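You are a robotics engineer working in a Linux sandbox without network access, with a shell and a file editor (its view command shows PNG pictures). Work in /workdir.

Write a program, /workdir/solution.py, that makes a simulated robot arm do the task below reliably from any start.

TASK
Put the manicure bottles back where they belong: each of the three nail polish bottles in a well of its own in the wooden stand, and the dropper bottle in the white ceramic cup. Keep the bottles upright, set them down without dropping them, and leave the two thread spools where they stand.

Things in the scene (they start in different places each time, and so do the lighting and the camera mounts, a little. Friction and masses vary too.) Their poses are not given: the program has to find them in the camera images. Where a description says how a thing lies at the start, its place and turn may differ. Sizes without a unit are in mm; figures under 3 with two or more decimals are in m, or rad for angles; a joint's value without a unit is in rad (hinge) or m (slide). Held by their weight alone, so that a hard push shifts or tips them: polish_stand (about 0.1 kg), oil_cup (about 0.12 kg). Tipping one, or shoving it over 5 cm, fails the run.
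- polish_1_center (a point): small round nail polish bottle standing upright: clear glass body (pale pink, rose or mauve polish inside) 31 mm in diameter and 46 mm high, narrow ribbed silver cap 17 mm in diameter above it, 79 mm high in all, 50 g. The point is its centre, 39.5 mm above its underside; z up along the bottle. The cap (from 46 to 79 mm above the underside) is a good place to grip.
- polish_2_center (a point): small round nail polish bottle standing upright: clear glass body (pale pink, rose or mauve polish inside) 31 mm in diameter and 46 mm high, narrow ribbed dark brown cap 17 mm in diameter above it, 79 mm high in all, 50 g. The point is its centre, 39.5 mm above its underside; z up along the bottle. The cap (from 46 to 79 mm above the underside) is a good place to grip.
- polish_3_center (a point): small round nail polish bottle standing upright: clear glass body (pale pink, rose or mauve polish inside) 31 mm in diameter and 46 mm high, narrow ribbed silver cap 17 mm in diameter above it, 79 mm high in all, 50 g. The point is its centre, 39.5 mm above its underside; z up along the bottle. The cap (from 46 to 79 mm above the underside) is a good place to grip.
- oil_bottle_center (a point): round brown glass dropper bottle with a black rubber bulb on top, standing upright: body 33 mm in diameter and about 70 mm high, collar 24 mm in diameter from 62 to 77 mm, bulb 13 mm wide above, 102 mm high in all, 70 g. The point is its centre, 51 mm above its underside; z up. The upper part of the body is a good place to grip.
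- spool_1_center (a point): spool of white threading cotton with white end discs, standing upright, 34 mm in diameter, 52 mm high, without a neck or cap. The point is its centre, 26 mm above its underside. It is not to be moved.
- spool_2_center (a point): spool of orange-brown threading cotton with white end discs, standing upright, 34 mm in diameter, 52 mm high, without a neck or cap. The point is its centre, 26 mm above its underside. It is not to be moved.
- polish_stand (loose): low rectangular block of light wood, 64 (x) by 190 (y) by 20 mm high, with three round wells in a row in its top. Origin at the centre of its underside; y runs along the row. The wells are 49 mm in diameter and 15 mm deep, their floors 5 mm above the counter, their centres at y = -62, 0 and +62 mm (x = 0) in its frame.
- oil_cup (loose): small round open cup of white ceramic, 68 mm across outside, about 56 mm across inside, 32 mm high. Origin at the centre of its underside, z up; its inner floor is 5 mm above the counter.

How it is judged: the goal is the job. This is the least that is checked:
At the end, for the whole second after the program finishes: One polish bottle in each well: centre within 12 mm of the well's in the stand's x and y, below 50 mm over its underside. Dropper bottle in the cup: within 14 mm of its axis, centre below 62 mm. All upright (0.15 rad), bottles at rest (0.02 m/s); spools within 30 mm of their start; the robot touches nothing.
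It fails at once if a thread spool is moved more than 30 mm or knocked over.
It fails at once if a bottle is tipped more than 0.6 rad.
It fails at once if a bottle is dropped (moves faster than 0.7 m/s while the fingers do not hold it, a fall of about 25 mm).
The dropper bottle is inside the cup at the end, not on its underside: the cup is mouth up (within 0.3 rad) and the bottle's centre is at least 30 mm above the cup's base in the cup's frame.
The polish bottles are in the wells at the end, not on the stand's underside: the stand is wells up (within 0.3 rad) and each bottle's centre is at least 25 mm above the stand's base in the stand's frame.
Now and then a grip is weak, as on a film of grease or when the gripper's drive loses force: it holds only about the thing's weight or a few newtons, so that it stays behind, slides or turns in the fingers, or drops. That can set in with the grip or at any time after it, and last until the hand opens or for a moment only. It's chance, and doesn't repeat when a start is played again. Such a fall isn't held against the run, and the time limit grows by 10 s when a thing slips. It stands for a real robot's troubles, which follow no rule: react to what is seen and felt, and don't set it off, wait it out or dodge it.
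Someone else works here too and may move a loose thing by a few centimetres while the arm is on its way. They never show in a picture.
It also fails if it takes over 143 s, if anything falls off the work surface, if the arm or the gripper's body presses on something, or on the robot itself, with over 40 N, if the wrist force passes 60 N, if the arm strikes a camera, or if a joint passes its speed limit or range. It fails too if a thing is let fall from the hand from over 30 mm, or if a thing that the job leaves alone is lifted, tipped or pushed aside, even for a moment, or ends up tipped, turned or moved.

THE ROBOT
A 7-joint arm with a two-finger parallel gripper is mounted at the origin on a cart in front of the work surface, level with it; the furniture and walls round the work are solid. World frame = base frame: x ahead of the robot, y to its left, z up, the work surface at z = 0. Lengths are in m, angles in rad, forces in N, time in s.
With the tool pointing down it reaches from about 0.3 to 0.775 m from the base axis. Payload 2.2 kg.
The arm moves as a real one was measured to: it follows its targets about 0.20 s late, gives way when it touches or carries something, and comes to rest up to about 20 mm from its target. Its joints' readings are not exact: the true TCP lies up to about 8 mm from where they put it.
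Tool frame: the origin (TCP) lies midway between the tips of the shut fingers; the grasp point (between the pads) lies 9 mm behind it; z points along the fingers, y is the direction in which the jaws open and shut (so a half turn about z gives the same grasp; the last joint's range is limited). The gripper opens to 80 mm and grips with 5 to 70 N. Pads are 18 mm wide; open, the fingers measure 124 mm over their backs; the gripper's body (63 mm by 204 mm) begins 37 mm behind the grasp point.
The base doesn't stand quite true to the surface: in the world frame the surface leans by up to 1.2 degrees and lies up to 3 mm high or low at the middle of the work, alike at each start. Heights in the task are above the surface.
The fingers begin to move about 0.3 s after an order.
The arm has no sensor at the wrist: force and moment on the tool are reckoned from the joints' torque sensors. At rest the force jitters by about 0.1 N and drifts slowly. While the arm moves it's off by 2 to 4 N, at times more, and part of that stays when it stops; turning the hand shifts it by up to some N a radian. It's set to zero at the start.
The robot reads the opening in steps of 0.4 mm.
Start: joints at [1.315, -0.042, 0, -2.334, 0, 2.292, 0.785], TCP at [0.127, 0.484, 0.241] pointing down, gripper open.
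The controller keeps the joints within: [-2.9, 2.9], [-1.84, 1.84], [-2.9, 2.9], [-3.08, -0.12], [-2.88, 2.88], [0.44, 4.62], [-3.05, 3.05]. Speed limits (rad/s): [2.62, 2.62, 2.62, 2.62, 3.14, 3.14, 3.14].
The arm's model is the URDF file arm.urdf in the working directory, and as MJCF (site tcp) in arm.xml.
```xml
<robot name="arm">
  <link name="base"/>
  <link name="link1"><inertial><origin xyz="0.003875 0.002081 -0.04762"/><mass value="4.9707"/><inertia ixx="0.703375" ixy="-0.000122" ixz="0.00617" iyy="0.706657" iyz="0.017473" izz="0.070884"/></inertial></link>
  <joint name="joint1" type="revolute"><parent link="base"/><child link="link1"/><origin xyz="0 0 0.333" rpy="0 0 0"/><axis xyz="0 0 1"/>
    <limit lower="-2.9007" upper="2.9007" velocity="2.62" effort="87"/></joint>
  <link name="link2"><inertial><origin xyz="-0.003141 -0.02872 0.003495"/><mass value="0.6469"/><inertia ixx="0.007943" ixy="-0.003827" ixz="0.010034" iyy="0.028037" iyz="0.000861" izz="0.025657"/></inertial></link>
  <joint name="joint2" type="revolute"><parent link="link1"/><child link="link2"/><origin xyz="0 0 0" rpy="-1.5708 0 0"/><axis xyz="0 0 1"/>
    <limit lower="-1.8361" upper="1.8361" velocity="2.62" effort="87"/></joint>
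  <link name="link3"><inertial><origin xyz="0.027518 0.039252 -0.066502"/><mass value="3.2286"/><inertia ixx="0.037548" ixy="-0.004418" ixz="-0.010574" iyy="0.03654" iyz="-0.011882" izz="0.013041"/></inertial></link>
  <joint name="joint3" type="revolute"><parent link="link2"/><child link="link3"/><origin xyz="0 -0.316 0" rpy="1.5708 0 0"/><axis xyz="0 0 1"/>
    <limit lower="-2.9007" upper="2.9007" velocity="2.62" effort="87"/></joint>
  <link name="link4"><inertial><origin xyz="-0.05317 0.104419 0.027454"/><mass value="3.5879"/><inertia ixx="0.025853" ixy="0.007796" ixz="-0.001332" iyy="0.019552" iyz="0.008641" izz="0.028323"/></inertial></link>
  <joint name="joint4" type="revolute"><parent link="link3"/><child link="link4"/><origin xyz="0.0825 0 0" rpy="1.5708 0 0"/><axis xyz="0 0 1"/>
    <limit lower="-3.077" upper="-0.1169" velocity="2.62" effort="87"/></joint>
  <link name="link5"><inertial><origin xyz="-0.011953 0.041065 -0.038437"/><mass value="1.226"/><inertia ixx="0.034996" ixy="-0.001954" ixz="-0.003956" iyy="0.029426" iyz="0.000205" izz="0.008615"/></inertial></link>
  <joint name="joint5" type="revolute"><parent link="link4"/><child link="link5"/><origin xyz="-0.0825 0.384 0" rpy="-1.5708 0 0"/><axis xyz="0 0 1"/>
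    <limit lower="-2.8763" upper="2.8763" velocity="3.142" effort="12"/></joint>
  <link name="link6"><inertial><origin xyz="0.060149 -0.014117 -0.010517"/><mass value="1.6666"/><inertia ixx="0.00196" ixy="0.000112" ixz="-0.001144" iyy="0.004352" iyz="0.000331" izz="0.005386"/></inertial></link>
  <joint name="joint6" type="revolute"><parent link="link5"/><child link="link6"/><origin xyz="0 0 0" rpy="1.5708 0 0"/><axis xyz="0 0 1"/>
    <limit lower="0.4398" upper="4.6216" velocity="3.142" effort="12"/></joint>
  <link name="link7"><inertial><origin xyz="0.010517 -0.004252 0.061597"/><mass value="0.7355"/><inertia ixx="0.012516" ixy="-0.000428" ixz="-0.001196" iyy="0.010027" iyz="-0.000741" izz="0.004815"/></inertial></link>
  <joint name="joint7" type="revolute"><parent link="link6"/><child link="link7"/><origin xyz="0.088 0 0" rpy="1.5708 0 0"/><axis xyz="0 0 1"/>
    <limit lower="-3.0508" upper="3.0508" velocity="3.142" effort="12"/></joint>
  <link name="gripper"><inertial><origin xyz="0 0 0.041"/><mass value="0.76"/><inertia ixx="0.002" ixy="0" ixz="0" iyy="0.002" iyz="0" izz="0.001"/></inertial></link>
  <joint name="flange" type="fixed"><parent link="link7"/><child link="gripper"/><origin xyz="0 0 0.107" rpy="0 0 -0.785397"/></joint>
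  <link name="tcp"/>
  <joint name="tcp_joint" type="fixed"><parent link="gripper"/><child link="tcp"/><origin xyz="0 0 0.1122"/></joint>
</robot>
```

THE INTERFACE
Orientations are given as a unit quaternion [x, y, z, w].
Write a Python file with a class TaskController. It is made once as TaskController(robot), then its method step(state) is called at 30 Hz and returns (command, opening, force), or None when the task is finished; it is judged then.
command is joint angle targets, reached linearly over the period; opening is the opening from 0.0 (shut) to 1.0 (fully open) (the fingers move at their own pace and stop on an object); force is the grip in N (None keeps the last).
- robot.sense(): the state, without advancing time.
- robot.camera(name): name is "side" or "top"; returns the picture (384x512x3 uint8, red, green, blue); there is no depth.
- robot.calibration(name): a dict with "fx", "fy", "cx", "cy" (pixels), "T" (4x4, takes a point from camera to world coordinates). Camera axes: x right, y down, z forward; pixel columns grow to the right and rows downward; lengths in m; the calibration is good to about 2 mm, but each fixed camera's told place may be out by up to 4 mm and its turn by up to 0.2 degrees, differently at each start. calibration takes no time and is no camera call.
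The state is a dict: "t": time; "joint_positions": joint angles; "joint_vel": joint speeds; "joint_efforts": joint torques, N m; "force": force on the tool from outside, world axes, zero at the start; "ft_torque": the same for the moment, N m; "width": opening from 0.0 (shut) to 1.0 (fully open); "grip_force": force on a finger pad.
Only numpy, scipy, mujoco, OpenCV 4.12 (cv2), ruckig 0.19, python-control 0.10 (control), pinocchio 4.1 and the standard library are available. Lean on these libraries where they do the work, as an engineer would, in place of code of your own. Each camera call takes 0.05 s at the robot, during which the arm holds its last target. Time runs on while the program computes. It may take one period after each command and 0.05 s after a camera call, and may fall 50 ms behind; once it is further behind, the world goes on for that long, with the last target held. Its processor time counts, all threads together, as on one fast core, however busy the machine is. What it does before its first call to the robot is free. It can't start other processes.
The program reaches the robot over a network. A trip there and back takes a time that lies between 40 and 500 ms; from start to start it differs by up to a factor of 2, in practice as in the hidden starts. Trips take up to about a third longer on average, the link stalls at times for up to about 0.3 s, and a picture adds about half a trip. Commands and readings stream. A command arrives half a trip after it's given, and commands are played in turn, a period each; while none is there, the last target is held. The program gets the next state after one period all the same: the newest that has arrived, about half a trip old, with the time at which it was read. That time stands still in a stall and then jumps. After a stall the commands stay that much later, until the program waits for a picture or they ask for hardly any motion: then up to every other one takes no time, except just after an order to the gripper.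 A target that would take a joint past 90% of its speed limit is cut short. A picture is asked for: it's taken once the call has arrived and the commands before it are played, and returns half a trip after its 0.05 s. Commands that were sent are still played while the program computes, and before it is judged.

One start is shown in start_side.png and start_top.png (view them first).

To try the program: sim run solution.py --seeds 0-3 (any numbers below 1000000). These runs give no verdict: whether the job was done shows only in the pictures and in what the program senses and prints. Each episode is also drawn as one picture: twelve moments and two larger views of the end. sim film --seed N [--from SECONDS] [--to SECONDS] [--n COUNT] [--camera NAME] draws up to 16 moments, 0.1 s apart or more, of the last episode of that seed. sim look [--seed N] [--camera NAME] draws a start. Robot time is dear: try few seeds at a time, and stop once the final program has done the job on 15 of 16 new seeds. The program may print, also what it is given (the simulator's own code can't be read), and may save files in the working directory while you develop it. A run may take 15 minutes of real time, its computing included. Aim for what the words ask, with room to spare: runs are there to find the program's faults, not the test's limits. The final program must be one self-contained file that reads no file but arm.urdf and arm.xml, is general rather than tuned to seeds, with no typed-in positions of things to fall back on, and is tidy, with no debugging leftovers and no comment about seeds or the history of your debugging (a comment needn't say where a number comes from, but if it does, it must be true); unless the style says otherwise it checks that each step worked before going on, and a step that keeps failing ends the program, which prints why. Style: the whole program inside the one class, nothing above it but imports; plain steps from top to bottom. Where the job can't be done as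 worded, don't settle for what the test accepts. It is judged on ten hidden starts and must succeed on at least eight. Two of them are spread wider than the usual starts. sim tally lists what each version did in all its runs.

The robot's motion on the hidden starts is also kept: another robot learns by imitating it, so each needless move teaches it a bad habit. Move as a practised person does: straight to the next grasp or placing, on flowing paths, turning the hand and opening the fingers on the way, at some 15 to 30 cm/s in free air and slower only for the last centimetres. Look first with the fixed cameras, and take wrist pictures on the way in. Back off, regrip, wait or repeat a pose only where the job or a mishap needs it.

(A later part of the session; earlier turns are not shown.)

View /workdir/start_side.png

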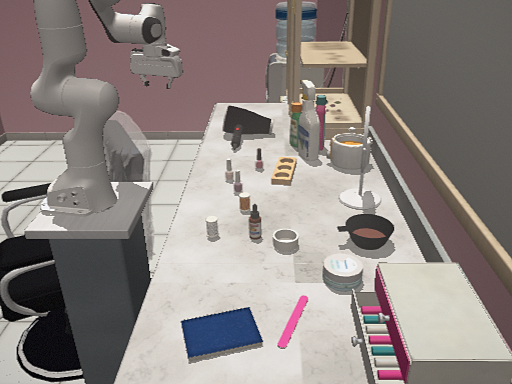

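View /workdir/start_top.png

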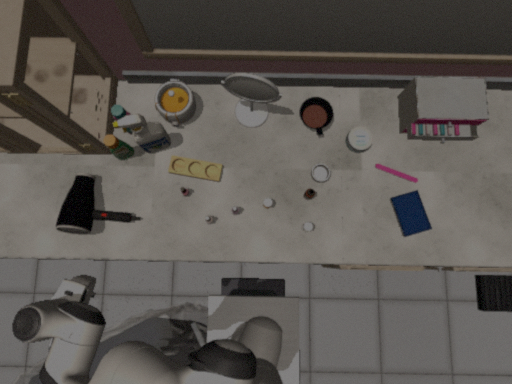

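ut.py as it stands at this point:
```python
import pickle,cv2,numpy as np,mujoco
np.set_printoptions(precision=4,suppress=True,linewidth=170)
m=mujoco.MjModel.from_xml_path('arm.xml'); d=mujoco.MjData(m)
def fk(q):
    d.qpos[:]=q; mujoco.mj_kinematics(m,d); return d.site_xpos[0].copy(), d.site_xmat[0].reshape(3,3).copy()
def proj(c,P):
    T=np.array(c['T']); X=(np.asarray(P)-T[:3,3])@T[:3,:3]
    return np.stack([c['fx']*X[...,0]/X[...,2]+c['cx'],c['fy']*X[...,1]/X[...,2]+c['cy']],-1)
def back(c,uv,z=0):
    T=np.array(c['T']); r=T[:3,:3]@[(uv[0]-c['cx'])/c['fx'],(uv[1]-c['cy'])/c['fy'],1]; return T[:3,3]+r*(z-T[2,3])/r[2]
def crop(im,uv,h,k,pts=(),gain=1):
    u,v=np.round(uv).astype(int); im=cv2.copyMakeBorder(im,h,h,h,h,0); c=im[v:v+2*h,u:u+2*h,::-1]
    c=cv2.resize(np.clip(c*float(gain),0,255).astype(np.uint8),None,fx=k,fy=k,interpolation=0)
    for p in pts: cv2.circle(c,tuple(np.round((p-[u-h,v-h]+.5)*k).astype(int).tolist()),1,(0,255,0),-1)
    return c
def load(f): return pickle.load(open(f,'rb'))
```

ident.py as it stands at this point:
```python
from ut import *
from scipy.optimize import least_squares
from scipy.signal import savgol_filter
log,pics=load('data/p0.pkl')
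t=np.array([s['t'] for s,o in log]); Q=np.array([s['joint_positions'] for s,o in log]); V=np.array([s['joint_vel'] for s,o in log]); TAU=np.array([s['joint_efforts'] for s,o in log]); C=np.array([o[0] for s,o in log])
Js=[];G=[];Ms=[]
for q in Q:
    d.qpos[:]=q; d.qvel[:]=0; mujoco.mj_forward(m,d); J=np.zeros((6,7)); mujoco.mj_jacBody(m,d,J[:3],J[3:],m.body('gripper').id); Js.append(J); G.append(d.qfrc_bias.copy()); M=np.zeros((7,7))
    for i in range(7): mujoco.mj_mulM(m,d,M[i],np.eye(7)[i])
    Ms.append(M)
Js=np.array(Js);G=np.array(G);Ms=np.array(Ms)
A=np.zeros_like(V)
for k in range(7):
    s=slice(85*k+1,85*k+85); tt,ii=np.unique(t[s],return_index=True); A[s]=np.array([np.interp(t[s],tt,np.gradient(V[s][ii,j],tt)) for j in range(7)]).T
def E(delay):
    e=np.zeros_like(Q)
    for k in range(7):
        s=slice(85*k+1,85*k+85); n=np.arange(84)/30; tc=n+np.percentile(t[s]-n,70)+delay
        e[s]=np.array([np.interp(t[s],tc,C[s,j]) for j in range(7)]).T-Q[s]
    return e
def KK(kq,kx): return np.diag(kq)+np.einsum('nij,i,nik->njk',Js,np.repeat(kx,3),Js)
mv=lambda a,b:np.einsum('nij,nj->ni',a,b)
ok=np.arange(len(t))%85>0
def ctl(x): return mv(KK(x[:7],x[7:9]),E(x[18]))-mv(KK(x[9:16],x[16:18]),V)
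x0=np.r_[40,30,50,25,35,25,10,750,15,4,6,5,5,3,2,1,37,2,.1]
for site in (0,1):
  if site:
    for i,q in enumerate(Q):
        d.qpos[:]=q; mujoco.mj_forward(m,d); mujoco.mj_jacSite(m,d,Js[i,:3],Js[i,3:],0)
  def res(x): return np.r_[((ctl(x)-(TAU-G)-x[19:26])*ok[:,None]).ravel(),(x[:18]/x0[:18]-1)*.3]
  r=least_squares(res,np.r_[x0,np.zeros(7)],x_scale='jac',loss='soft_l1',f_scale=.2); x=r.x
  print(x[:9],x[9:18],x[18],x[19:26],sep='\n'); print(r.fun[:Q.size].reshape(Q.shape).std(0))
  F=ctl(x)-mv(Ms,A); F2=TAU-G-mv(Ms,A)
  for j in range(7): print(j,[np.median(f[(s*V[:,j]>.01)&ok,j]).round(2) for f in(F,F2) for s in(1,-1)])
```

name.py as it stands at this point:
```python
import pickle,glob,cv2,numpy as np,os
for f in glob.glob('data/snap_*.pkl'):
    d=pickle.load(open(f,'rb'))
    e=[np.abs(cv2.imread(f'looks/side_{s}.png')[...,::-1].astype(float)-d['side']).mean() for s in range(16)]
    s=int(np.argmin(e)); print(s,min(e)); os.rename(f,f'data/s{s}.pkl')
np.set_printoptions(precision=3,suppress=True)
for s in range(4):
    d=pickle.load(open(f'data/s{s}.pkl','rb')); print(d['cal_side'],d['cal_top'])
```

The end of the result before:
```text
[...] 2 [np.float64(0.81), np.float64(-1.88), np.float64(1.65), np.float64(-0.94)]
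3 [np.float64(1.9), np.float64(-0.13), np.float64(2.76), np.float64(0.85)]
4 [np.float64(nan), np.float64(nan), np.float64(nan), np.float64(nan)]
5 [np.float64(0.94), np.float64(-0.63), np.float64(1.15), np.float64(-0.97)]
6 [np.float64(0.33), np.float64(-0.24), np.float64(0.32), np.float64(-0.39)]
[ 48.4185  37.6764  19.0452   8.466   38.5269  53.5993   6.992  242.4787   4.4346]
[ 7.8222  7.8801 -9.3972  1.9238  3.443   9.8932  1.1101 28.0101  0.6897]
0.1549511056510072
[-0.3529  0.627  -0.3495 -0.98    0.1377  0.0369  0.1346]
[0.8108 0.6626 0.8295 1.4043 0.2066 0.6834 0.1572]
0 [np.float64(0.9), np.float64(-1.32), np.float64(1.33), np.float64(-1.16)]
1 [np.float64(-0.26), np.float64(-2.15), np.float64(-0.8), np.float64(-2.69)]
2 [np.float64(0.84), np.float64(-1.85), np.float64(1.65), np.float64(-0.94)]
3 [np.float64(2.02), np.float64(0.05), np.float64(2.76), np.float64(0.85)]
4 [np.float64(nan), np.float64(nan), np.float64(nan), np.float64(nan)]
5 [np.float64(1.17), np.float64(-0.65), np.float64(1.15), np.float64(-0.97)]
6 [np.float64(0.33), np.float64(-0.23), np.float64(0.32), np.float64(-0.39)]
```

```bash
cd /workdir; cat > fitsim.py <<'E'
from ut import *
from scipy.optimize import least_squares
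from multiprocessing import Pool
class Sim:
    def __init__(s,x,q):
        s.x=x; s.m=mujoco.MjModel.from_xml_path('arm.xml'); s.m.opt.gravity[:]=0; s.m.opt.timestep=1/300; s.m.opt.integrator=3
        s.m.dof_frictionloss[:]=np.abs(x[19:26]); s.m.dof_damping[:]=np.abs(x[9:16]); s.m.dof_solimp[:,:2]=.9999; s.m.dof_solref[:,0]=.007
        s.d=mujoco.MjData(s.m); s.d.qpos[:]=q; s.J=np.zeros((6,7)); s.kx=np.repeat(x[7:9],3); s.dx=np.repeat(x[16:18],3)
    def step(s,c):
        m,d,J,x=s.m,s.d,s.J,s.x
        mujoco.mj_step1(m,d); mujoco.mj_jacBody(m,d,J[:3],J[3:],8); e=c-d.qpos
        d.qfrc_applied[:]=x[:7]*e+J.T@(s.kx*(J@e)-s.dx*(J@d.qvel))-x[26:33]; mujoco.mj_step2(m,d)
log,pics=load('data/p0.pkl')
t=np.array([s['t'] for s,o in log]); Q=np.array([s['joint_positions'] for s,o in log]); C=np.array([o[0] for s,o in log])
tc=np.concatenate([np.arange(85)/30+np.percentile(t[85*k:85*k+85]-np.arange(85)/30,70) for k in range(7)])
x0=np.r_[40,30,50,25,35,25,10,400,10,4,6,5,5,3,2,1,37,1,.12,.8,.9,.8,.9,.6,.7,.25,0,-.9,0,.6,0,0,0]
sc=np.r_[x0[:7]*.1,x0[7:19],np.ones(14)*.5]
def res(x):
    s=Sim(x,Q[0]); T=np.arange(0,t[-1],1/300); c=np.array([np.interp(T,tc+x[18],C[:,j]) for j in range(7)]).T; o=[]
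    for ci in c: o.append(s.d.qpos.copy()); s.step(ci)
    o=np.array(o); return np.r_[(np.array([np.interp(t,T,o[:,j]) for j in range(7)]).T-Q).ravel()*1000,(x-x0)/sc*3]
if __name__=='__main__':
    p=Pool(4)
    def jac(x):
        r=p.map(res,[x]+[x+np.eye(33)[i]*sc[i]*.01 for i in range(33)]); return ((np.array(r[1:])-r[0])/(sc*.01)[:,None]).T
    r=least_squares(res,x0,jac,x_scale=sc,max_nfev=40,loss='soft_l1'); x=r.x
    print(x[:9],x[9:18],x[18],x[19:26],x[26:],sep='\n'); print(r.fun[:Q.size].reshape(Q.shape).std(0)); np.save('data/x.npy',x)
E
time OMP_NUM_THREADS=1 python fitsim.py
```

```text
[ 49.8725  27.8229  48.9572  22.1441  34.9997  23.9855   9.8937 328.5242  10.7674]
[ 6.5623  6.3186  0.7141  5.4629  3.3374  2.6464  1.2936 31.2733  1.4615]
0.20006096667549003
[0.8582 0.8745 0.74   0.7154 0.6    0.556  0.3055]
[-0.072  -1.2405  0.0834  0.9984 -0.0109  0.2624 -0.0082]
[2.5317 4.1266 0.4225 4.2886 0.0221 0.9286 8.8977]

real	0m28.032s
user	1m25.188s
sys	0m0.443s
```

```bash
cd /workdir; cat > head.py <<'E'
import itertools

import cv2
import mujoco
import numpy as np
from scipy.interpolate import CubicSpline
from scipy.ndimage import uniform_filter1d


class TaskController:
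    """Puts the polish bottles in the stand's wells and the dropper bottle in the cup.

    Things are found by matching drawings of their known shapes to both pictures. One
    Kalman filter holds their places together with the errors of the cameras, of the
    joint readings and of the counter's lie; sightings of the finger pads and of the dark
    disc on the wrist tie the arm to the same frame. The job is the generator `run`.
    """

    DT = 1 / 30
    VIEWS = ("top", "side")
    POLISH = ("pink polish", "rose polish", "mauve polish")
    BOTTLES = POLISH + ("dropper",)
    THINGS = BOTTLES + ("white spool", "orange spool", "cup", "stand")
    SEARCH_X, SEARCH_Y = (0.27, 0.73), (-0.42, 0.43)

    # Filter state: shift and turn of each camera, joint offsets, the counter's height and
    # slopes, then x, y and yaw of each thing.
    JOINTS, COUNTER, FIRST_THING = slice(12, 19), slice(19, 22), 22

    # Colours are (brightness, redness, yellowness) relative to the bare counter.
    OPPONENT = np.float32([[1 / 3, 1 / 3, 1 / 3], [2, -2, 0], [0.5, 0.5, -1]])
    PAINT = {
        "glass": (-0.25, 0.0, 0.0), "pink": (-0.12, 0.18, 0.05), "rose": (-0.35, 0.55, 0.08),
        "mauve": (-0.4, 0.25, 0.0), "silver": (-0.2, 0.0, 0.0), "silver top": (0.15, 0.0, 0.0),
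        "black": (-0.8, 0.0, 0.0), "brown": (-0.7, 0.35, 0.15), "label": (-0.45, 0.15, 0.05),
        "white": (-0.2, 0.0, 0.02), "white top": (0.2, 0.0, 0.04), "orange": (-0.45, 0.5, 0.35),
        "wood": (-0.4, 0.3, 0.25), "wood top": (0.0, 0.45, 0.42),
        "shell": (-0.2, 0.0, 0.0), "rubber": (-0.7, 0.0, 0.0),
    }

    def __init__(self, robot):
        cv2.setNumThreads(1)
        self.robot = robot
        self.model = mujoco.MjModel.from_xml_path("arm.xml")
        self.data = mujoco.MjData(self.model)
        self.shapes = {name: self.shape_of(name) for name in self.THINGS}
        spread = np.r_[np.tile(np.repeat([0.0025, 0.002], 3), 2), np.full(7, 0.003),
                       0.002, 0.012, 0.012, np.zeros(3 * len(self.THINGS))]
        self.x, self.cov = np.zeros(len(spread)), np.diag(spread ** 2)
        self.standing = set()
        self.placed = {}
        self.pictures = {}
        self.cameras = {view: robot.calibration(view) for view in self.VIEWS}
#INIT
E
cat > vision.py <<'E'
    # ------------------------------------------------------------------ finding things

    def take_pictures(self):
        """Store both views as colours relative to the counter, with the arm's outline."""
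        xs, ys = np.meshgrid(np.linspace(*self.SEARCH_X, 25), np.linspace(*self.SEARCH_Y, 40))
        counter = np.c_[xs.ravel(), ys.ravel(), np.zeros(xs.size)]
        for view in self.VIEWS:
            rgb = self.robot.camera(view).astype(np.float32)
            state = self.robot.sense()
            arm = self.arm_outline(view, state)
            u, v = np.clip(self.project(view, counter), 0, [511, 383]).astype(int).T
            bare = np.median(rgb[v, u][arm[v, u] == 0], axis=0)
            colours = cv2.transform(rgb, np.c_[self.OPPONENT / bare, [-1, 0, 0]])
            self.pictures[view] = {"colours": colours, "arm": arm, "state": state}

    def find_stand(self):
        """Find the wood-coloured patch that best matches the stand."""
        colours = self.pictures["top"]["colours"]
        wood = cv2.morphologyEx(np.uint8(colours[..., 2] > 0.17), cv2.MORPH_CLOSE, np.ones((3, 3)))
        usable = {view: self.usable(view, "stand") for view in self.VIEWS}
        best, best_pose = 0.4, None
        for contour in cv2.findContours(wood, cv2.RETR_EXTERNAL, cv2.CHAIN_APPROX_NONE)[0]:
            outline = self.unproject("top", contour[:, 0], 0.02)[:, :2]
            centre, size, angle = cv2.minAreaRect(np.float32(outline))
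            if 0.15 < max(size) < 0.25 and 0.04 < min(size) < 0.11:
                yaw = np.radians((angle + 90 * (size[0] > size[1]) + 90) % 180 - 90)
                score, pose = self.search("stand", np.r_[centre, yaw], 0.03, usable)
                if score > best:
                    best, best_pose = score, pose
        if best_pose is not None:
            self.put("stand", best_pose)
            self.measure("stand")

    def find_round_things(self, names):
        """Search the counter tile by tile; the best matches claim their places first."""
        usable = {view: self.usable(view) for view in self.VIEWS}
        colours = self.pictures["top"]["colours"]
        detail = cv2.GaussianBlur(colours, None, 1) - cv2.GaussianBlur(colours, None, 3)
        detail = np.linalg.norm(detail, axis=2) * cv2.erode(usable["top"], np.ones((5, 5)))
        detail = cv2.dilate(detail, np.ones((19, 19)))
        matches = []
        for x, y in itertools.product(np.arange(*self.SEARCH_X, 0.06), np.arange(*self.SEARCH_Y, 0.06)):
            u, v = self.project("top", np.array([x, y, 0.04])).astype(int)
            if detail[v, u] < 0.035 or np.hypot(x, y) > 0.78:
                continue
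            for name in names:
                score, pose = self.search(name, np.array([x, y, 0]), 0.034, {"top": usable["top"]})
                if score > 0.25:
                    matches.append((*self.search(name, pose, 0.008, usable), name))
        found = {}
        for score, pose, name in sorted(matches, key=lambda match: -match[0]):
            clear = all(np.linalg.norm(pose - other) > 0.035 for other in found.values())
            if score > 0.35 and clear and name not in found:
                found[name] = pose
                self.put(name, pose)
        self.matches = matches #DBG
        for name in found:
            self.measure(name)

    def search(self, name, pose, reach, usable):
        """Best match of a thing within `reach` of a pose, over the views in `usable`."""
        steps = np.arange(-reach, reach + 1e-6, 0.002)
        moves = np.stack([*np.meshgrid(steps, steps), np.zeros((len(steps),) * 2)], axis=-1)
        parts = self.parts_at(name, pose)
        centre = self.landmarks(name, pose).mean(axis=0)
        total = 0
        for view in usable:
            shifts = self.project(view, centre + moves) - self.project(view, centre)
            margin = int(np.abs(shifts).max()) + 3
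            scores = self.match(view, parts, margin, usable[view])
            if view == "side" and len(usable) > 1:
                scores = cv2.dilate(scores, np.ones((5, 3)))  # the views may disagree a little
            total = total + cv2.remap(scores, np.float32(shifts + margin), None, cv2.INTER_LINEAR)
        best = np.unravel_index(np.argmax(total), total.shape)
        return total[best] / len(usable), pose + moves[best]

    def match(self, view, parts, margin, usable):
        """Likeness (at most 1) of drawing and picture for each shift within `margin` pixels."""
        corner, cover, paints = self.draw(view, parts)
        drawing = cover @ paints
        near = cv2.dilate(np.float32(cover.sum(axis=2) > 0.3), np.ones((5, 5)))
        size = np.array(near.shape[::-1]) + 2 * margin
        seen = self.window(self.pictures[view]["colours"], corner - margin, size)
        weight = self.window(usable, corner - margin, size)

        def total(of_picture, of_drawing):
            return cv2.matchTemplate(of_picture, of_drawing, cv2.TM_CCORR)

        count = total(weight, near) + 1e-3
        seen_sum, drawn_sum = total(weight * seen[..., 0], near), total(weight, near * drawing[..., 0])
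        shared = total(weight[..., None] * seen, near[..., None] * drawing) - seen_sum * drawn_sum / count
        power = (total(weight * (seen ** 2).sum(axis=2), near) + total(weight, near * (drawing ** 2).sum(axis=2))
                 - (seen_sum ** 2 + drawn_sum ** 2) / count)
        trust = np.clip(2 * count / near.sum(), 0, 1)  # what is hidden speaks neither for nor against
        return trust * 2 * shared / (power + 0.02) + (1 - trust) * 0.3

    def align(self, view, parts, usable):
        """Sub-pixel shift, likeness and visible share of a drawing, its paints fitted to the light."""
        scores = self.match(view, parts, 3, usable)
        shift = np.array(cv2.minMaxLoc(scores)[3]) - 3.0
        corner, cover, paints = self.draw(view, parts, shift)
        size = cover.shape[1::-1]
        seen = self.window(self.pictures[view]["colours"], corner, size).reshape(-1, 3)
        solid, visible = cover.sum(axis=2), self.window(usable, corner, size)
        near = (cv2.dilate(np.float32(solid > 0.3), np.ones((5, 5))) * visible).reshape(-1, 1)
        usual, weight = np.r_[paints, np.zeros((1, 3))], near
        for _ in range(6):
            mix = np.c_[cover.reshape(len(seen), -1), 1 - cover.sum(axis=2).ravel()]
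            fitted = np.linalg.solve(mix.T @ (weight * mix) + np.eye(len(usual)), mix.T @ (weight * seen) + usual)
            drawing = mix @ fitted
            misfit = seen - drawing
            weight = near / (1 + (misfit ** 2).sum(axis=1, keepdims=True) / 0.15 ** 2)
            slopes = np.stack(np.gradient(drawing.reshape(*solid.shape, 3), axis=(1, 0))).reshape(2, -1)
            weighted = slopes * np.repeat(weight, 3)
            shift -= np.linalg.solve(weighted @ slopes.T + 0.01 * np.eye(2), weighted @ misfit.ravel()).clip(-0.5, 0.5)
            cover = self.draw(view, parts, shift, (corner, size))[1]
        return shift, scores.max(), (solid * visible).sum() / solid.sum()

    def usable(self, view, but=None):
        """1 for pixels that show neither the arm nor a known thing other than `but`."""
        taken = self.pictures[view]["arm"].copy()
        for name in self.standing - {but}:
            for _, points in self.parts_at(name, self.pose(name)):
                self.fill(taken, self.project(view, points), 1)
        return np.float32(cv2.dilate(taken, np.ones((3, 3))) == 0)

    # ------------------------------------------------------------------ the filter

    def slot(self, name):
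        first = self.FIRST_THING + 3 * self.THINGS.index(name)
        return slice(first, first + 3)

    def pose(self, name):
        return self.x[self.slot(name)].copy()

    def put(self, name, pose):
        """Forget where a thing was and start again from a rough pose."""
        slot = self.slot(name)
        self.x[slot] = pose
        self.cov[slot, :] = self.cov[:, slot] = 0
        self.cov[slot, slot] = np.diag([0.01, 0.01, 0.05]) ** 2
        self.standing.add(name)

    def on_counter(self, pose, points):
        """World coordinates of points given in the frame of a thing at (x, y, yaw)."""
        height, slope_x, slope_y = self.x[self.COUNTER]
        lean = np.array([[1, 0, -slope_x], [0, 1, -slope_y], [slope_x, slope_y, 1]])
        origin = [pose[0], pose[1], height + slope_x * (pose[0] - sum(self.SEARCH_X) / 2) + slope_y * pose[1]]
        return np.asarray(points) @ (lean @ self.turn(pose[2])).T + origin

    def landmarks(self, name, pose):
        """The points whose shift in a picture stands for the shift of a thing's drawing."""
        if name == "stand":
            return self.on_counter(pose, [[0, -0.06, 0.015], [0, 0.06, 0.015]])
        return self.on_counter(pose, [[0, 0, 0.04]])

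    def measure(self, name):
        """Refine a thing's pose in each view that shows it; the stand's halves give its turn."""
        for view in self.VIEWS:
            parts, usable = self.parts_at(name, self.pose(name)), self.usable(view, name)
            pixels = self.project(view, self.landmarks(name, self.pose(name)))
            v, u = np.ogrid[:usable.shape[0], :usable.shape[1]]
            middle = pixels.mean(axis=0)
            for k, pixel in enumerate(pixels):
                outward = pixel - middle
                half = (u - middle[0]) * outward[0] >= (middle[1] - v) * outward[1]
                shift, score, share = self.align(view, parts, usable * half)
                share = min(1, share * len(pixels))
                self.tag = (name, view, round(float(score), 2), round(float(share), 2)) #DBG
                if score > 0.35 and share > 0.4:
                    self.observe(lambda: self.project(view, self.landmarks(name, self.pose(name))[k]),
                                 pixel + shift, 0.3 / share ** 2)

    def measure_hand(self):
        """Tie the joint readings to the cameras by the wrist's disc and the finger pads."""
        for view, marker in (("top", self.wrist_parts), ("side", self.finger_parts)):
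            state = self.pictures[view]["state"]
            usable = self.light_background if view == "side" else np.ones_like(self.light_background)

            def predict():
                return self.project(view, marker(state)[-1][1].mean(axis=0))

            shift, score, share = self.align(view, marker(state), usable)
            self.tag = ("hand", view, round(float(score), 2), round(float(share), 2)) #DBG
            if score > 0.55 and share > 0.5:
                self.observe(predict, predict() + shift, 0.35 / share ** 2)

    def observe(self, predict, pixel, noise):
        """Kalman update by one sighting; the less plausible it is, the less it counts."""
        expected = predict()
        slopes = np.zeros((2, len(self.x)))
        for i in range(len(self.x)):
            self.x[i] += 1e-5
            slopes[:, i] = (predict() - expected) / 1e-5
            self.x[i] -= 1e-5
        surprise = pixel - expected
        spread = slopes @ self.cov @ slopes.T + noise ** 2 * np.eye(2)
        distance = surprise @ np.linalg.solve(spread, surprise)
        self.obs = getattr(self, "obs", []) + [(*self.tag, surprise.round(2), round(float(distance), 1))] #DBG
        gain = self.cov @ slopes.T @ np.linalg.inv(spread * max(1, distance / 6))
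        self.x += gain @ surprise
        self.cov -= gain @ slopes @ self.cov

    # ------------------------------------------------------------------ shapes and drawing

    @staticmethod
    def turn(yaw):
        return np.array([[np.cos(yaw), -np.sin(yaw), 0], [np.sin(yaw), np.cos(yaw), 0], [0, 0, 1]])

    @staticmethod
    def rings(*radii_and_heights, y=0):
        """Points, in m, of level circles given in mm."""
        angles = np.linspace(0, 2 * np.pi, 20, endpoint=False)
        return np.vstack([np.c_[r * np.cos(angles), y + r * np.sin(angles), np.full(20, z)]
                          for r, z in radii_and_heights]) / 1000

    @staticmethod
    def box(xs, ys, zs):
        """Corners, in m, of a box given in mm."""
        return np.array(list(itertools.product(xs, ys, zs))) / 1000

    def shape_of(self, name):
        """Convex parts as (paint, points), in drawing order. A "floor" shows through the part before it."""
        rings = self.rings
        if name == "stand":
            parts = [("wood", self.box((-32, 32), (-95, 95), (0, 20))),
                     ("wood top", self.box((-32, 32), (-95, 95), (20,)))]
            for y in (-62, 0, 62):
                parts += [("wood", rings((24.5, 20), y=y)), ("floor", rings((24.5, 5), y=y))]
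            return parts
        if name == "cup":
            return [("white", rings((34, 0), (34, 32))), ("white top", rings((34, 32))),
                    ("white", rings((29, 32))), ("floor", rings((28, 5)))]
        if name == "dropper":
            return [("brown", rings((16.5, 0), (16.5, 8))), ("label", rings((16.5, 8), (16.5, 48))),
                    ("brown", rings((16.5, 48), (16.5, 56), (11, 63))), ("black", rings((12, 62), (12, 77))),
                    ("black", rings((6.5, 77), (6.5, 98), (3, 102)))]
        paint = name.split()[0]
        if name not in self.POLISH:
            return [("white", rings((17, 0), (17, 3))), (paint, rings((16, 3), (16, 49))),
                    ("white", rings((17, 49), (17, 52))), ("white top", rings((17, 52)))]
        cap, lid = ("black", "black") if paint == "rose" else ("silver", "silver top")
        return [("glass", rings((15, 0), (15, 6))), (paint, rings((13.5, 7), (13.5, 34), (8, 42))),
                (cap, rings((8.5, 46), (7.5, 79))), (lid, rings((7.5, 79)))]

    def parts_at(self, name, pose):
        lift = [0, 0, 0.005 * (name in self.placed)]
        return [(paint, self.on_counter(pose, points + lift)) for paint, points in self.shapes[name]]

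    def wrist_parts(self, state):
        """The dark, slanting disc on top of the wrist, on its light shell."""
        self.forward(state["joint_positions"] + self.x[self.JOINTS])
        link = self.data.body("link6")
        parts = []
        for paint, radius in (("shell", 43), ("rubber", 37)):
            x, z, _ = self.rings((radius, 0)).T
            points = np.c_[0.089 + x, 0.071 - 0.17 * x, z]
            parts.append((paint, points @ link.xmat.reshape(3, 3).T + link.xpos))
        return parts

    def finger_parts(self, state):
        position, axes = self.forward(state["joint_positions"] + self.x[self.JOINTS])
        finger = [("shell", np.r_[self.box((-9, 9), (5, 14), (-18,)), self.box((-10, 10), (14, 24), (-36,))]),
                  ("shell", self.box((-8, 8), (7, 14), (-18, -1))),
                  ("rubber", np.r_[self.box((-9, 9), (0, 7.5), (-15, -3)), self.box((-6, 6), (0, 7.5), (-18, 0))])]
        return [(paint, ((points + [0, 0.04 * state["width"], 0]) * [1, side, 1]) @ axes.T + position)
                for paint, points in finger for side in (-1, 1)]

    def arm_outline(self, view, state):
        """1 for pixels that the arm may cover."""
        outline = np.zeros((384, 512), np.uint8)
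        solids = [points for _, points in self.finger_parts(state)]
        position, axes = self.forward(state["joint_positions"] + self.x[self.JOINTS])
        palm = np.r_[self.box((-22, 22), (-104, 104), (-44,)), self.box((-33, 33), (-104, 104), (-120,))]
        solids.append(palm @ axes.T + position)
        ball = self.rings((0, -1000), (710, -710), (1000, 0), (710, 710), (0, 1000))
        shoulder, elbow, wrist, hand = (self.data.body(f"link{i}") for i in (2, 4, 5, 7))
        bulge = wrist.xpos + 0.075 * wrist.xmat.reshape(3, 3)[:, 1]
        for start, end, radius in ((shoulder.xpos, elbow.xpos, 0.12), (elbow.xpos, wrist.xpos, 0.075),
                                   ((elbow.xpos + bulge) / 2, bulge, 0.065), (wrist.xpos, hand.xpos, 0.065),
                                   (position - 0.14 * axes[:, 2], position - 0.27 * axes[:, 2], 0.06)):
            solids.append(np.r_[start + radius * ball, end + radius * ball])
        for points in solids:
            self.fill(outline, self.project(view, points), 1)
        return outline

    def camera_frame(self, view):
        told, first = np.asarray(self.cameras[view]["T"]), 6 * self.VIEWS.index(view)
        return told[:3, 3] + self.x[first:first + 3], cv2.Rodrigues(self.x[first + 3:first + 6])[0] @ told[:3, :3]

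    def project(self, view, points):
        lens, (origin, axes) = self.cameras[view], self.camera_frame(view)
        local = (points - origin) @ axes
        return local[..., :2] / local[..., 2:] * [lens["fx"], lens["fy"]] + [lens["cx"], lens["cy"]]

    def unproject(self, view, pixels, height):
        lens, (origin, axes) = self.cameras[view], self.camera_frame(view)
        rays = np.c_[(pixels - [lens["cx"], lens["cy"]]) / [lens["fx"], lens["fy"]], np.ones(len(pixels))] @ axes.T
        return origin + rays * (height - origin[2]) / rays[:, 2:]

    def draw(self, view, parts, shift=0.0, frame=None):
        """Draw parts: the window's corner, each paint's share of each pixel, and the paints."""
        outlines = [self.project(view, points) + shift for _, points in parts]
        if frame is None:
            low, high = np.vstack(outlines).min(axis=0), np.vstack(outlines).max(axis=0)
            frame = low.astype(int) - 3, (high - low).astype(int) + 8
        corner, (width, height) = frame
        paints = list(dict.fromkeys(paint for paint, _ in parts if paint != "floor"))
        fine = 6
        outlines = [(outline - corner + 0.5) * fine - 0.5 for outline in outlines]
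        labels = np.zeros((height * fine, width * fine), np.uint8)
        for k, (paint, _) in enumerate(parts):
            if paint == "floor":
                mouth, floor = (self.fill(np.zeros_like(labels), outlines[i], 1) for i in (k - 1, k))
                labels[mouth & floor > 0] = paints.index(parts[k - 1][0] + " top") + 1
            else:
                self.fill(labels, outlines[k], paints.index(paint) + 1)
        layers = [cv2.resize(np.float32(labels == k + 1), (width, height), interpolation=cv2.INTER_AREA)
                  for k in range(len(paints))]
        cover = cv2.GaussianBlur(np.dstack(layers), (5, 5), 0.7 if view == "top" else 0.45)
        return corner, cover, np.float32([self.PAINT[paint] for paint in paints])

    @staticmethod
    def fill(image, pixels, value):
        return cv2.fillConvexPoly(image, cv2.convexHull(np.int32(np.round(pixels * 16))), value, shift=4)

    @staticmethod
    def window(image, corner, size):
        """A cut-out of an image, zero beyond its edges."""
        move = np.float32([[1, 0, -corner[0]], [0, 1, -corner[1]]])
        return cv2.warpAffine(image, move, (int(size[0]), int(size[1])), flags=cv2.INTER_NEAREST)

    # ------------------------------------------------------------------ kinematics

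    def forward(self, joints):
        self.data.qpos[:] = joints
        mujoco.mj_kinematics(self.model, self.data)
        return self.data.site_xpos[0].copy(), self.data.site_xmat[0].reshape(3, 3).copy()
E
cat > tv.py <<'E'
from ut import *
import time,sys
exec(open('head.py').read()+open('vision.py').read())
class R:
    def __init__(s,D): s.D=D
    def camera(s,v): return s.D[v]
    def calibration(s,v): return s.D['cal_'+v]
    def sense(s): return s.D.get('st',dict(joint_positions=np.array([1.315,-.042,0,-2.334,0,2.292,.785]),width=1))
def survey(D):
    c=TaskController(R(D)); c.take_pictures(); c.find_stand(); c.find_round_things(c.THINGS[:-1]); return c
def tile(c,D,v,parts,h=20,k=5):
    px=np.vstack([c.project(v,p) for _,p in parts]); uv=np.round((px.min(0)+px.max(0))/2); im=crop(D[v],uv,h,k,gain=1.5 if v=='top' else 1)
    for _,p in parts: cv2.polylines(im,[cv2.convexHull(np.int32((c.project(v,p)-uv+h+.5)*k))],True,(0,255,0),1)
    return im
if __name__=='__main__':
  rows=[];O=[];cols={}
  for s in range(16):
    D=load(f'data/s{s}.pkl'); t=time.process_time(); c=survey(D); t=time.process_time()-t
    o=[]
    for n in c.THINGS[:-1]:
        a=[m[0] for m in c.matches if m[2]==n and np.linalg.norm(m[1]-c.pose(n))<.01]; b=[m[0] for m in c.matches if m[2]==n and np.linalg.norm(m[1]-c.pose(n))>.03]
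        f=[m[0] for m in c.matches if m[2]==n and all(np.linalg.norm(m[1]-c.pose(k))>.035 for k in c.THINGS[:-1])]
        o.append('%.2f/%.2f/%.2f'%(max(a+[0]),max(b+[0]),max(f+[0])))
    print(s,'%.1fs'%t,*o,c.x[19:22]); O+=c.obs
    for n in c.standing:
      for v in c.VIEWS:
        parts=c.parts_at(n,c.pose(n)); co,cov,p=c.draw(v,parts); sz=cov.shape[1::-1]; w=c.window(c.usable(v,n),co,sz).ravel()>0
        A=cov.reshape(-1,len(p)); A=np.c_[A,1-A.sum(1)][w]; f=np.linalg.lstsq(A,c.window(c.pictures[v]['colours'],co,sz).reshape(-1,3)[w])[0]
        for k,pn in enumerate(dict.fromkeys(a for a,_ in parts if a!='floor')): cols.setdefault((pn,n,v),[]).append(f[k]-f[-1])
    rows.append(np.vstack([np.hstack([tile(c,D,v,c.parts_at(n,c.pose(n)),*((40,3) if n=='stand' else (24,5) if v=='side' else (15,8))) for n in c.THINGS]) for v in c.VIEWS]))
  for i in range(4): cv2.imwrite(f'v{i}.png',np.vstack(rows[4*i:4*i+4]))
  for k in sorted(cols): print(k,np.median(cols[k],0).round(2),np.std(cols[k],0).round(2))
  for n in c.THINGS:
    e=np.array([o[4] for o in O if o[0]==n and o[1]=='side']); print(n,len(e),e.mean(0),e.std(0),np.abs(e).max(0))
E
OMP_NUM_THREADS=1 python tv.py
```

View /workdir/v0.png

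```text
0 3.1s 0.50/0.63/0.38 0.84/0.68/0.37 0.82/0.62/0.37 0.79/0.63/0.49 0.65/0.55/0.39 0.82/0.48/0.36 0.66/0.36/0.30 [-0.0004 -0.0106 -0.0046]
1 3.1s 0.64/0.46/0.35 0.85/0.61/0.38 0.64/0.61/0.31 0.86/0.64/0.48 0.62/0.56/0.37 0.85/0.47/0.38 0.72/0.33/0.28 [-0.0012 -0.0042 -0.0107]
2 3.4s 0.42/0.44/0.35 0.72/0.60/0.39 0.59/0.58/0.54 0.81/0.60/0.48 0.58/0.45/0.37 0.68/0.40/0.38 0.44/0.28/0.27 [ 0.0003 -0.0009 -0.0103]
3 2.9s 0.60/0.60/0.38 0.84/0.63/0.38 0.82/0.72/0.34 0.91/0.61/0.45 0.73/0.50/0.40 0.77/0.62/0.35 0.73/0.43/0.30 [-0.0008  0.0082 -0.008 ]
4 2.3s 0.55/0.57/0.30 0.83/0.64/0.42 0.80/0.75/0.32 0.90/0.64/0.51 0.73/0.54/0.45 0.82/0.45/0.43 0.71/0.33/0.33 [-0.0007 -0.0062 -0.0039]
5 2.5s 0.60/0.50/0.30 0.78/0.62/0.39 0.75/0.74/0.34 0.78/0.64/0.48 0.00/0.44/0.35 0.67/0.41/0.41 0.57/0.28/0.27 [-0.0003  0.005  -0.0082]
6 2.9s 0.65/0.58/0.31 0.86/0.59/0.40 0.74/0.71/0.43 0.84/0.65/0.49 0.51/0.56/0.45 0.80/0.42/0.40 0.70/0.34/0.34 [-0.0001 -0.0019 -0.0135]
7 2.3s 0.56/0.53/0.30 0.82/0.63/0.38 0.80/0.73/0.34 0.91/0.65/0.49 0.72/0.57/0.52 0.77/0.55/0.38 0.68/0.31/0.31 [-0.0004 -0.0012 -0.0119]
8 2.3s 0.60/0.57/0.34 0.83/0.65/0.42 0.80/0.71/0.30 0.90/0.67/0.48 0.67/0.49/0.43 0.76/0.41/0.41 0.52/0.28/0.28 [-0.0008  0.0017 -0.0108]
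9 2.7s 0.60/0.54/0.33 0.81/0.64/0.39 0.77/0.71/0.45 0.87/0.63/0.49 0.68/0.51/0.40 0.74/0.46/0.40 0.64/0.33/0.33 [-0.0001 -0.003  -0.008 ]
10 2.1s 0.62/0.67/0.35 0.83/0.56/0.36 0.80/0.68/0.30 0.79/0.60/0.45 0.59/0.51/0.36 0.72/0.41/0.37 0.62/0.39/0.27 [ 0.0001 -0.0064 -0.0111]
11 4.0s 0.59/0.58/0.38 0.78/0.64/0.36 0.76/0.56/0.53 0.83/0.55/0.44 0.58/0.56/0.56 0.81/0.48/0.37 0.37/0.33/0.33 [ 0.0002  0.0012 -0.0111]
12 2.9s 0.58/0.53/0.33 0.78/0.66/0.39 0.70/0.65/0.33 0.88/0.60/0.47 0.76/0.54/0.34 0.80/0.51/0.39 0.58/0.38/0.31 [-0.0006  0.0005 -0.0073]
13 2.4s 0.52/0.69/0.35 0.79/0.58/0.38 0.73/0.68/0.36 0.82/0.60/0.43 0.78/0.56/0.42 0.79/0.56/0.36 0.78/0.35/0.30 [ 0.0001 -0.0039 -0.0137]
14 2.8s 0.52/0.54/0.38 0.80/0.65/0.38 0.75/0.53/0.35 0.87/0.58/0.46 0.57/0.43/0.40 0.79/0.42/0.39 0.66/0.30/0.30 [-0.0013 -0.0023 -0.0008]
15 1.9s 0.45/0.60/0.30 0.79/0.60/0.42 0.71/0.64/0.35 0.88/0.61/0.41 0.67/0.42/0.42 0.64/0.43/0.43 0.61/0.32/0.32 [-0.0009 -0.0017 -0.0065]
('black', 'dropper', 'side') [-0.71  0.03  0.02] [417.28  46.71  21.34]
('black', 'dropper', 'top') [-0.77  0.08  0.04] [0.09 0.02 0.01]
('black', 'rose polish', 'side') [-0.75  0.04  0.02] [2.2  1.64 0.22]
('black', 'rose polish', 'top') [-0.6   0.13  0.04] [0.06 0.05 0.01]
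('brown', 'dropper', 'side') [-0.66  0.27  0.12] [0.1  0.06 0.03]
('brown', 'dropper', 'top') [-0.69  0.46  0.2 ] [0.07 0.08 0.04]
('glass', 'mauve polish', 'side') [-0.34 -0.02  0.  ] [21.91  3.42  4.99]
('glass', 'mauve polish', 'top') [-0.54 -0.07  0.01] [0.2  0.06 0.02]
('glass', 'pink polish', 'side') [-0.37 -0.02 -0.  ] [0.11 0.01 0.01]
('glass', 'pink polish', 'top') [-0.76 -0.05 -0.01] [0.25 0.04 0.03]
('glass', 'rose polish', 'side') [-0.4  -0.04 -0.01] [0.13 0.06 0.01]
('glass', 'rose polish', 'top') [-0.43 -0.26 -0.03] [0.2  0.06 0.02]
('label', 'dropper', 'side') [-0.43  0.07  0.03] [0.11 0.04 0.02]
('label', 'dropper', 'top') [-0.63 -0.05 -0.02] [0.1  0.07 0.03]
('mauve', 'mauve polish', 'side') [-0.46  0.13  0.01] [0.19 0.04 0.02]
('mauve', 'mauve polish', 'top') [-0.36  0.14  0.01] [0.08 0.05 0.02]
('orange', 'orange spool', 'side') [-0.53  0.33  0.23] [0.09 0.06 0.05]
('orange', 'orange spool', 'top') [-0.49  0.28  0.18] [0.08 0.04 0.04]
('pink', 'pink polish', 'side') [-0.34  0.12  0.04] [0.13 0.03 0.02]
('pink', 'pink polish', 'top') [-0.27  0.11  0.04] [0.1  0.02 0.02]
('rose', 'rose polish', 'side') [-0.46  0.31  0.05] [0.08 0.05 0.01]
('rose', 'rose polish', 'top') [-0.37  0.32  0.05] [0.06 0.04 0.02]
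('silver', 'mauve polish', 'side') [-0.46  0.03  0.02] [0.11 0.01 0.01]
('silver', 'mauve polish', 'top') [-0.6   0.07  0.02] [0.12 0.04 0.01]
('silver', 'pink polish', 'side') [-0.42  0.02  0.02] [1.09 0.59 0.22]
('silver', 'pink polish', 'top') [-0.53  0.06  0.03] [0.11 0.03 0.01]
('silver top', 'mauve polish', 'side') [0.11 0.02 0.02] [0.17 0.03 0.02]
('silver top', 'mauve polish', 'top') [ 0.05  0.01 -0.  ] [0.08 0.03 0.04]
('silver top', 'pink polish', 'side') [0.16 0.02 0.01] [1034.47  119.2    38.92]
('silver top', 'pink polish', 'top') [ 0.08 -0.    0.01] [0.09 0.03 0.04]
('white', 'cup', 'side') [-0.36  0.02  0.02] [0.13 0.01 0.01]
('white', 'cup', 'top') [-0.48  0.02  0.02] [0.12 0.01 0.01]
('white', 'orange spool', 'side') [-0.34 -0.08 -0.05] [0.2  0.04 0.03]
('white', 'orange spool', 'top') [-0.58 -0.2  -0.1 ] [0.42 0.08 0.06]
('white', 'white spool', 'side') [-0.32  0.02  0.02] [0.15 0.02 0.01]
('white', 'white spool', 'top') [-0.37  0.03  0.03] [0.17 0.01 0.01]
('white top', 'cup', 'side') [0.32 0.   0.02] [0.1  0.05 0.05]
('white top', 'cup', 'top') [ 0.15 -0.   -0.  ] [0.1  0.04 0.05]
('white top', 'orange spool', 'side') [0.17 0.03 0.05] [0.06 0.04 0.02]
('white top', 'orange spool', 'top') [0.15 0.02 0.02] [0.07 0.05 0.05]
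('white top', 'white spool', 'side') [0.14 0.02 0.04] [0.05 0.03 0.02]
('white top', 'white spool', 'top') [0.13 0.02 0.02] [0.08 0.05 0.05]
('wood', 'stand', 'side') [-0.53  0.23  0.18] [0.12 0.04 0.04]
('wood', 'stand', 'top') [-0.6   0.2   0.14] [0.08 0.04 0.04]
('wood top', 'stand', 'side') [-0.06  0.42  0.35] [0.04 0.06 0.03]
('wood top', 'stand', 'top') [-0.07  0.42  0.36] [0.04 0.11 0.04]
pink polish 15 [-0.1313 -0.212 ] [0.3019 0.82  ] [1.02 2.69]
rose polish 15 [0.472  1.0713] [0.4312 0.8914] [1.33 2.25]
mauve polish 15 [-0.204 -0.554] [0.3211 1.6076] [0.78 3.15]
dropper 16 [ 0.0263 -0.0037] [0.3576 0.5668] [0.67 1.26]
white spool 14 [-0.1993 -0.3114] [0.4069 0.4632] [0.76 1.03]
orange spool 14 [-0.4386 -0.425 ] [0.2895 0.4779] [0.92 1.51]
cup 15 [-0.1273 -0.362 ] [0.3063 0.3459] [0.72 1.28]
stand 32 [0.0009 0.27  ] [1.1622 0.886 ] [3.17 2.26]
```

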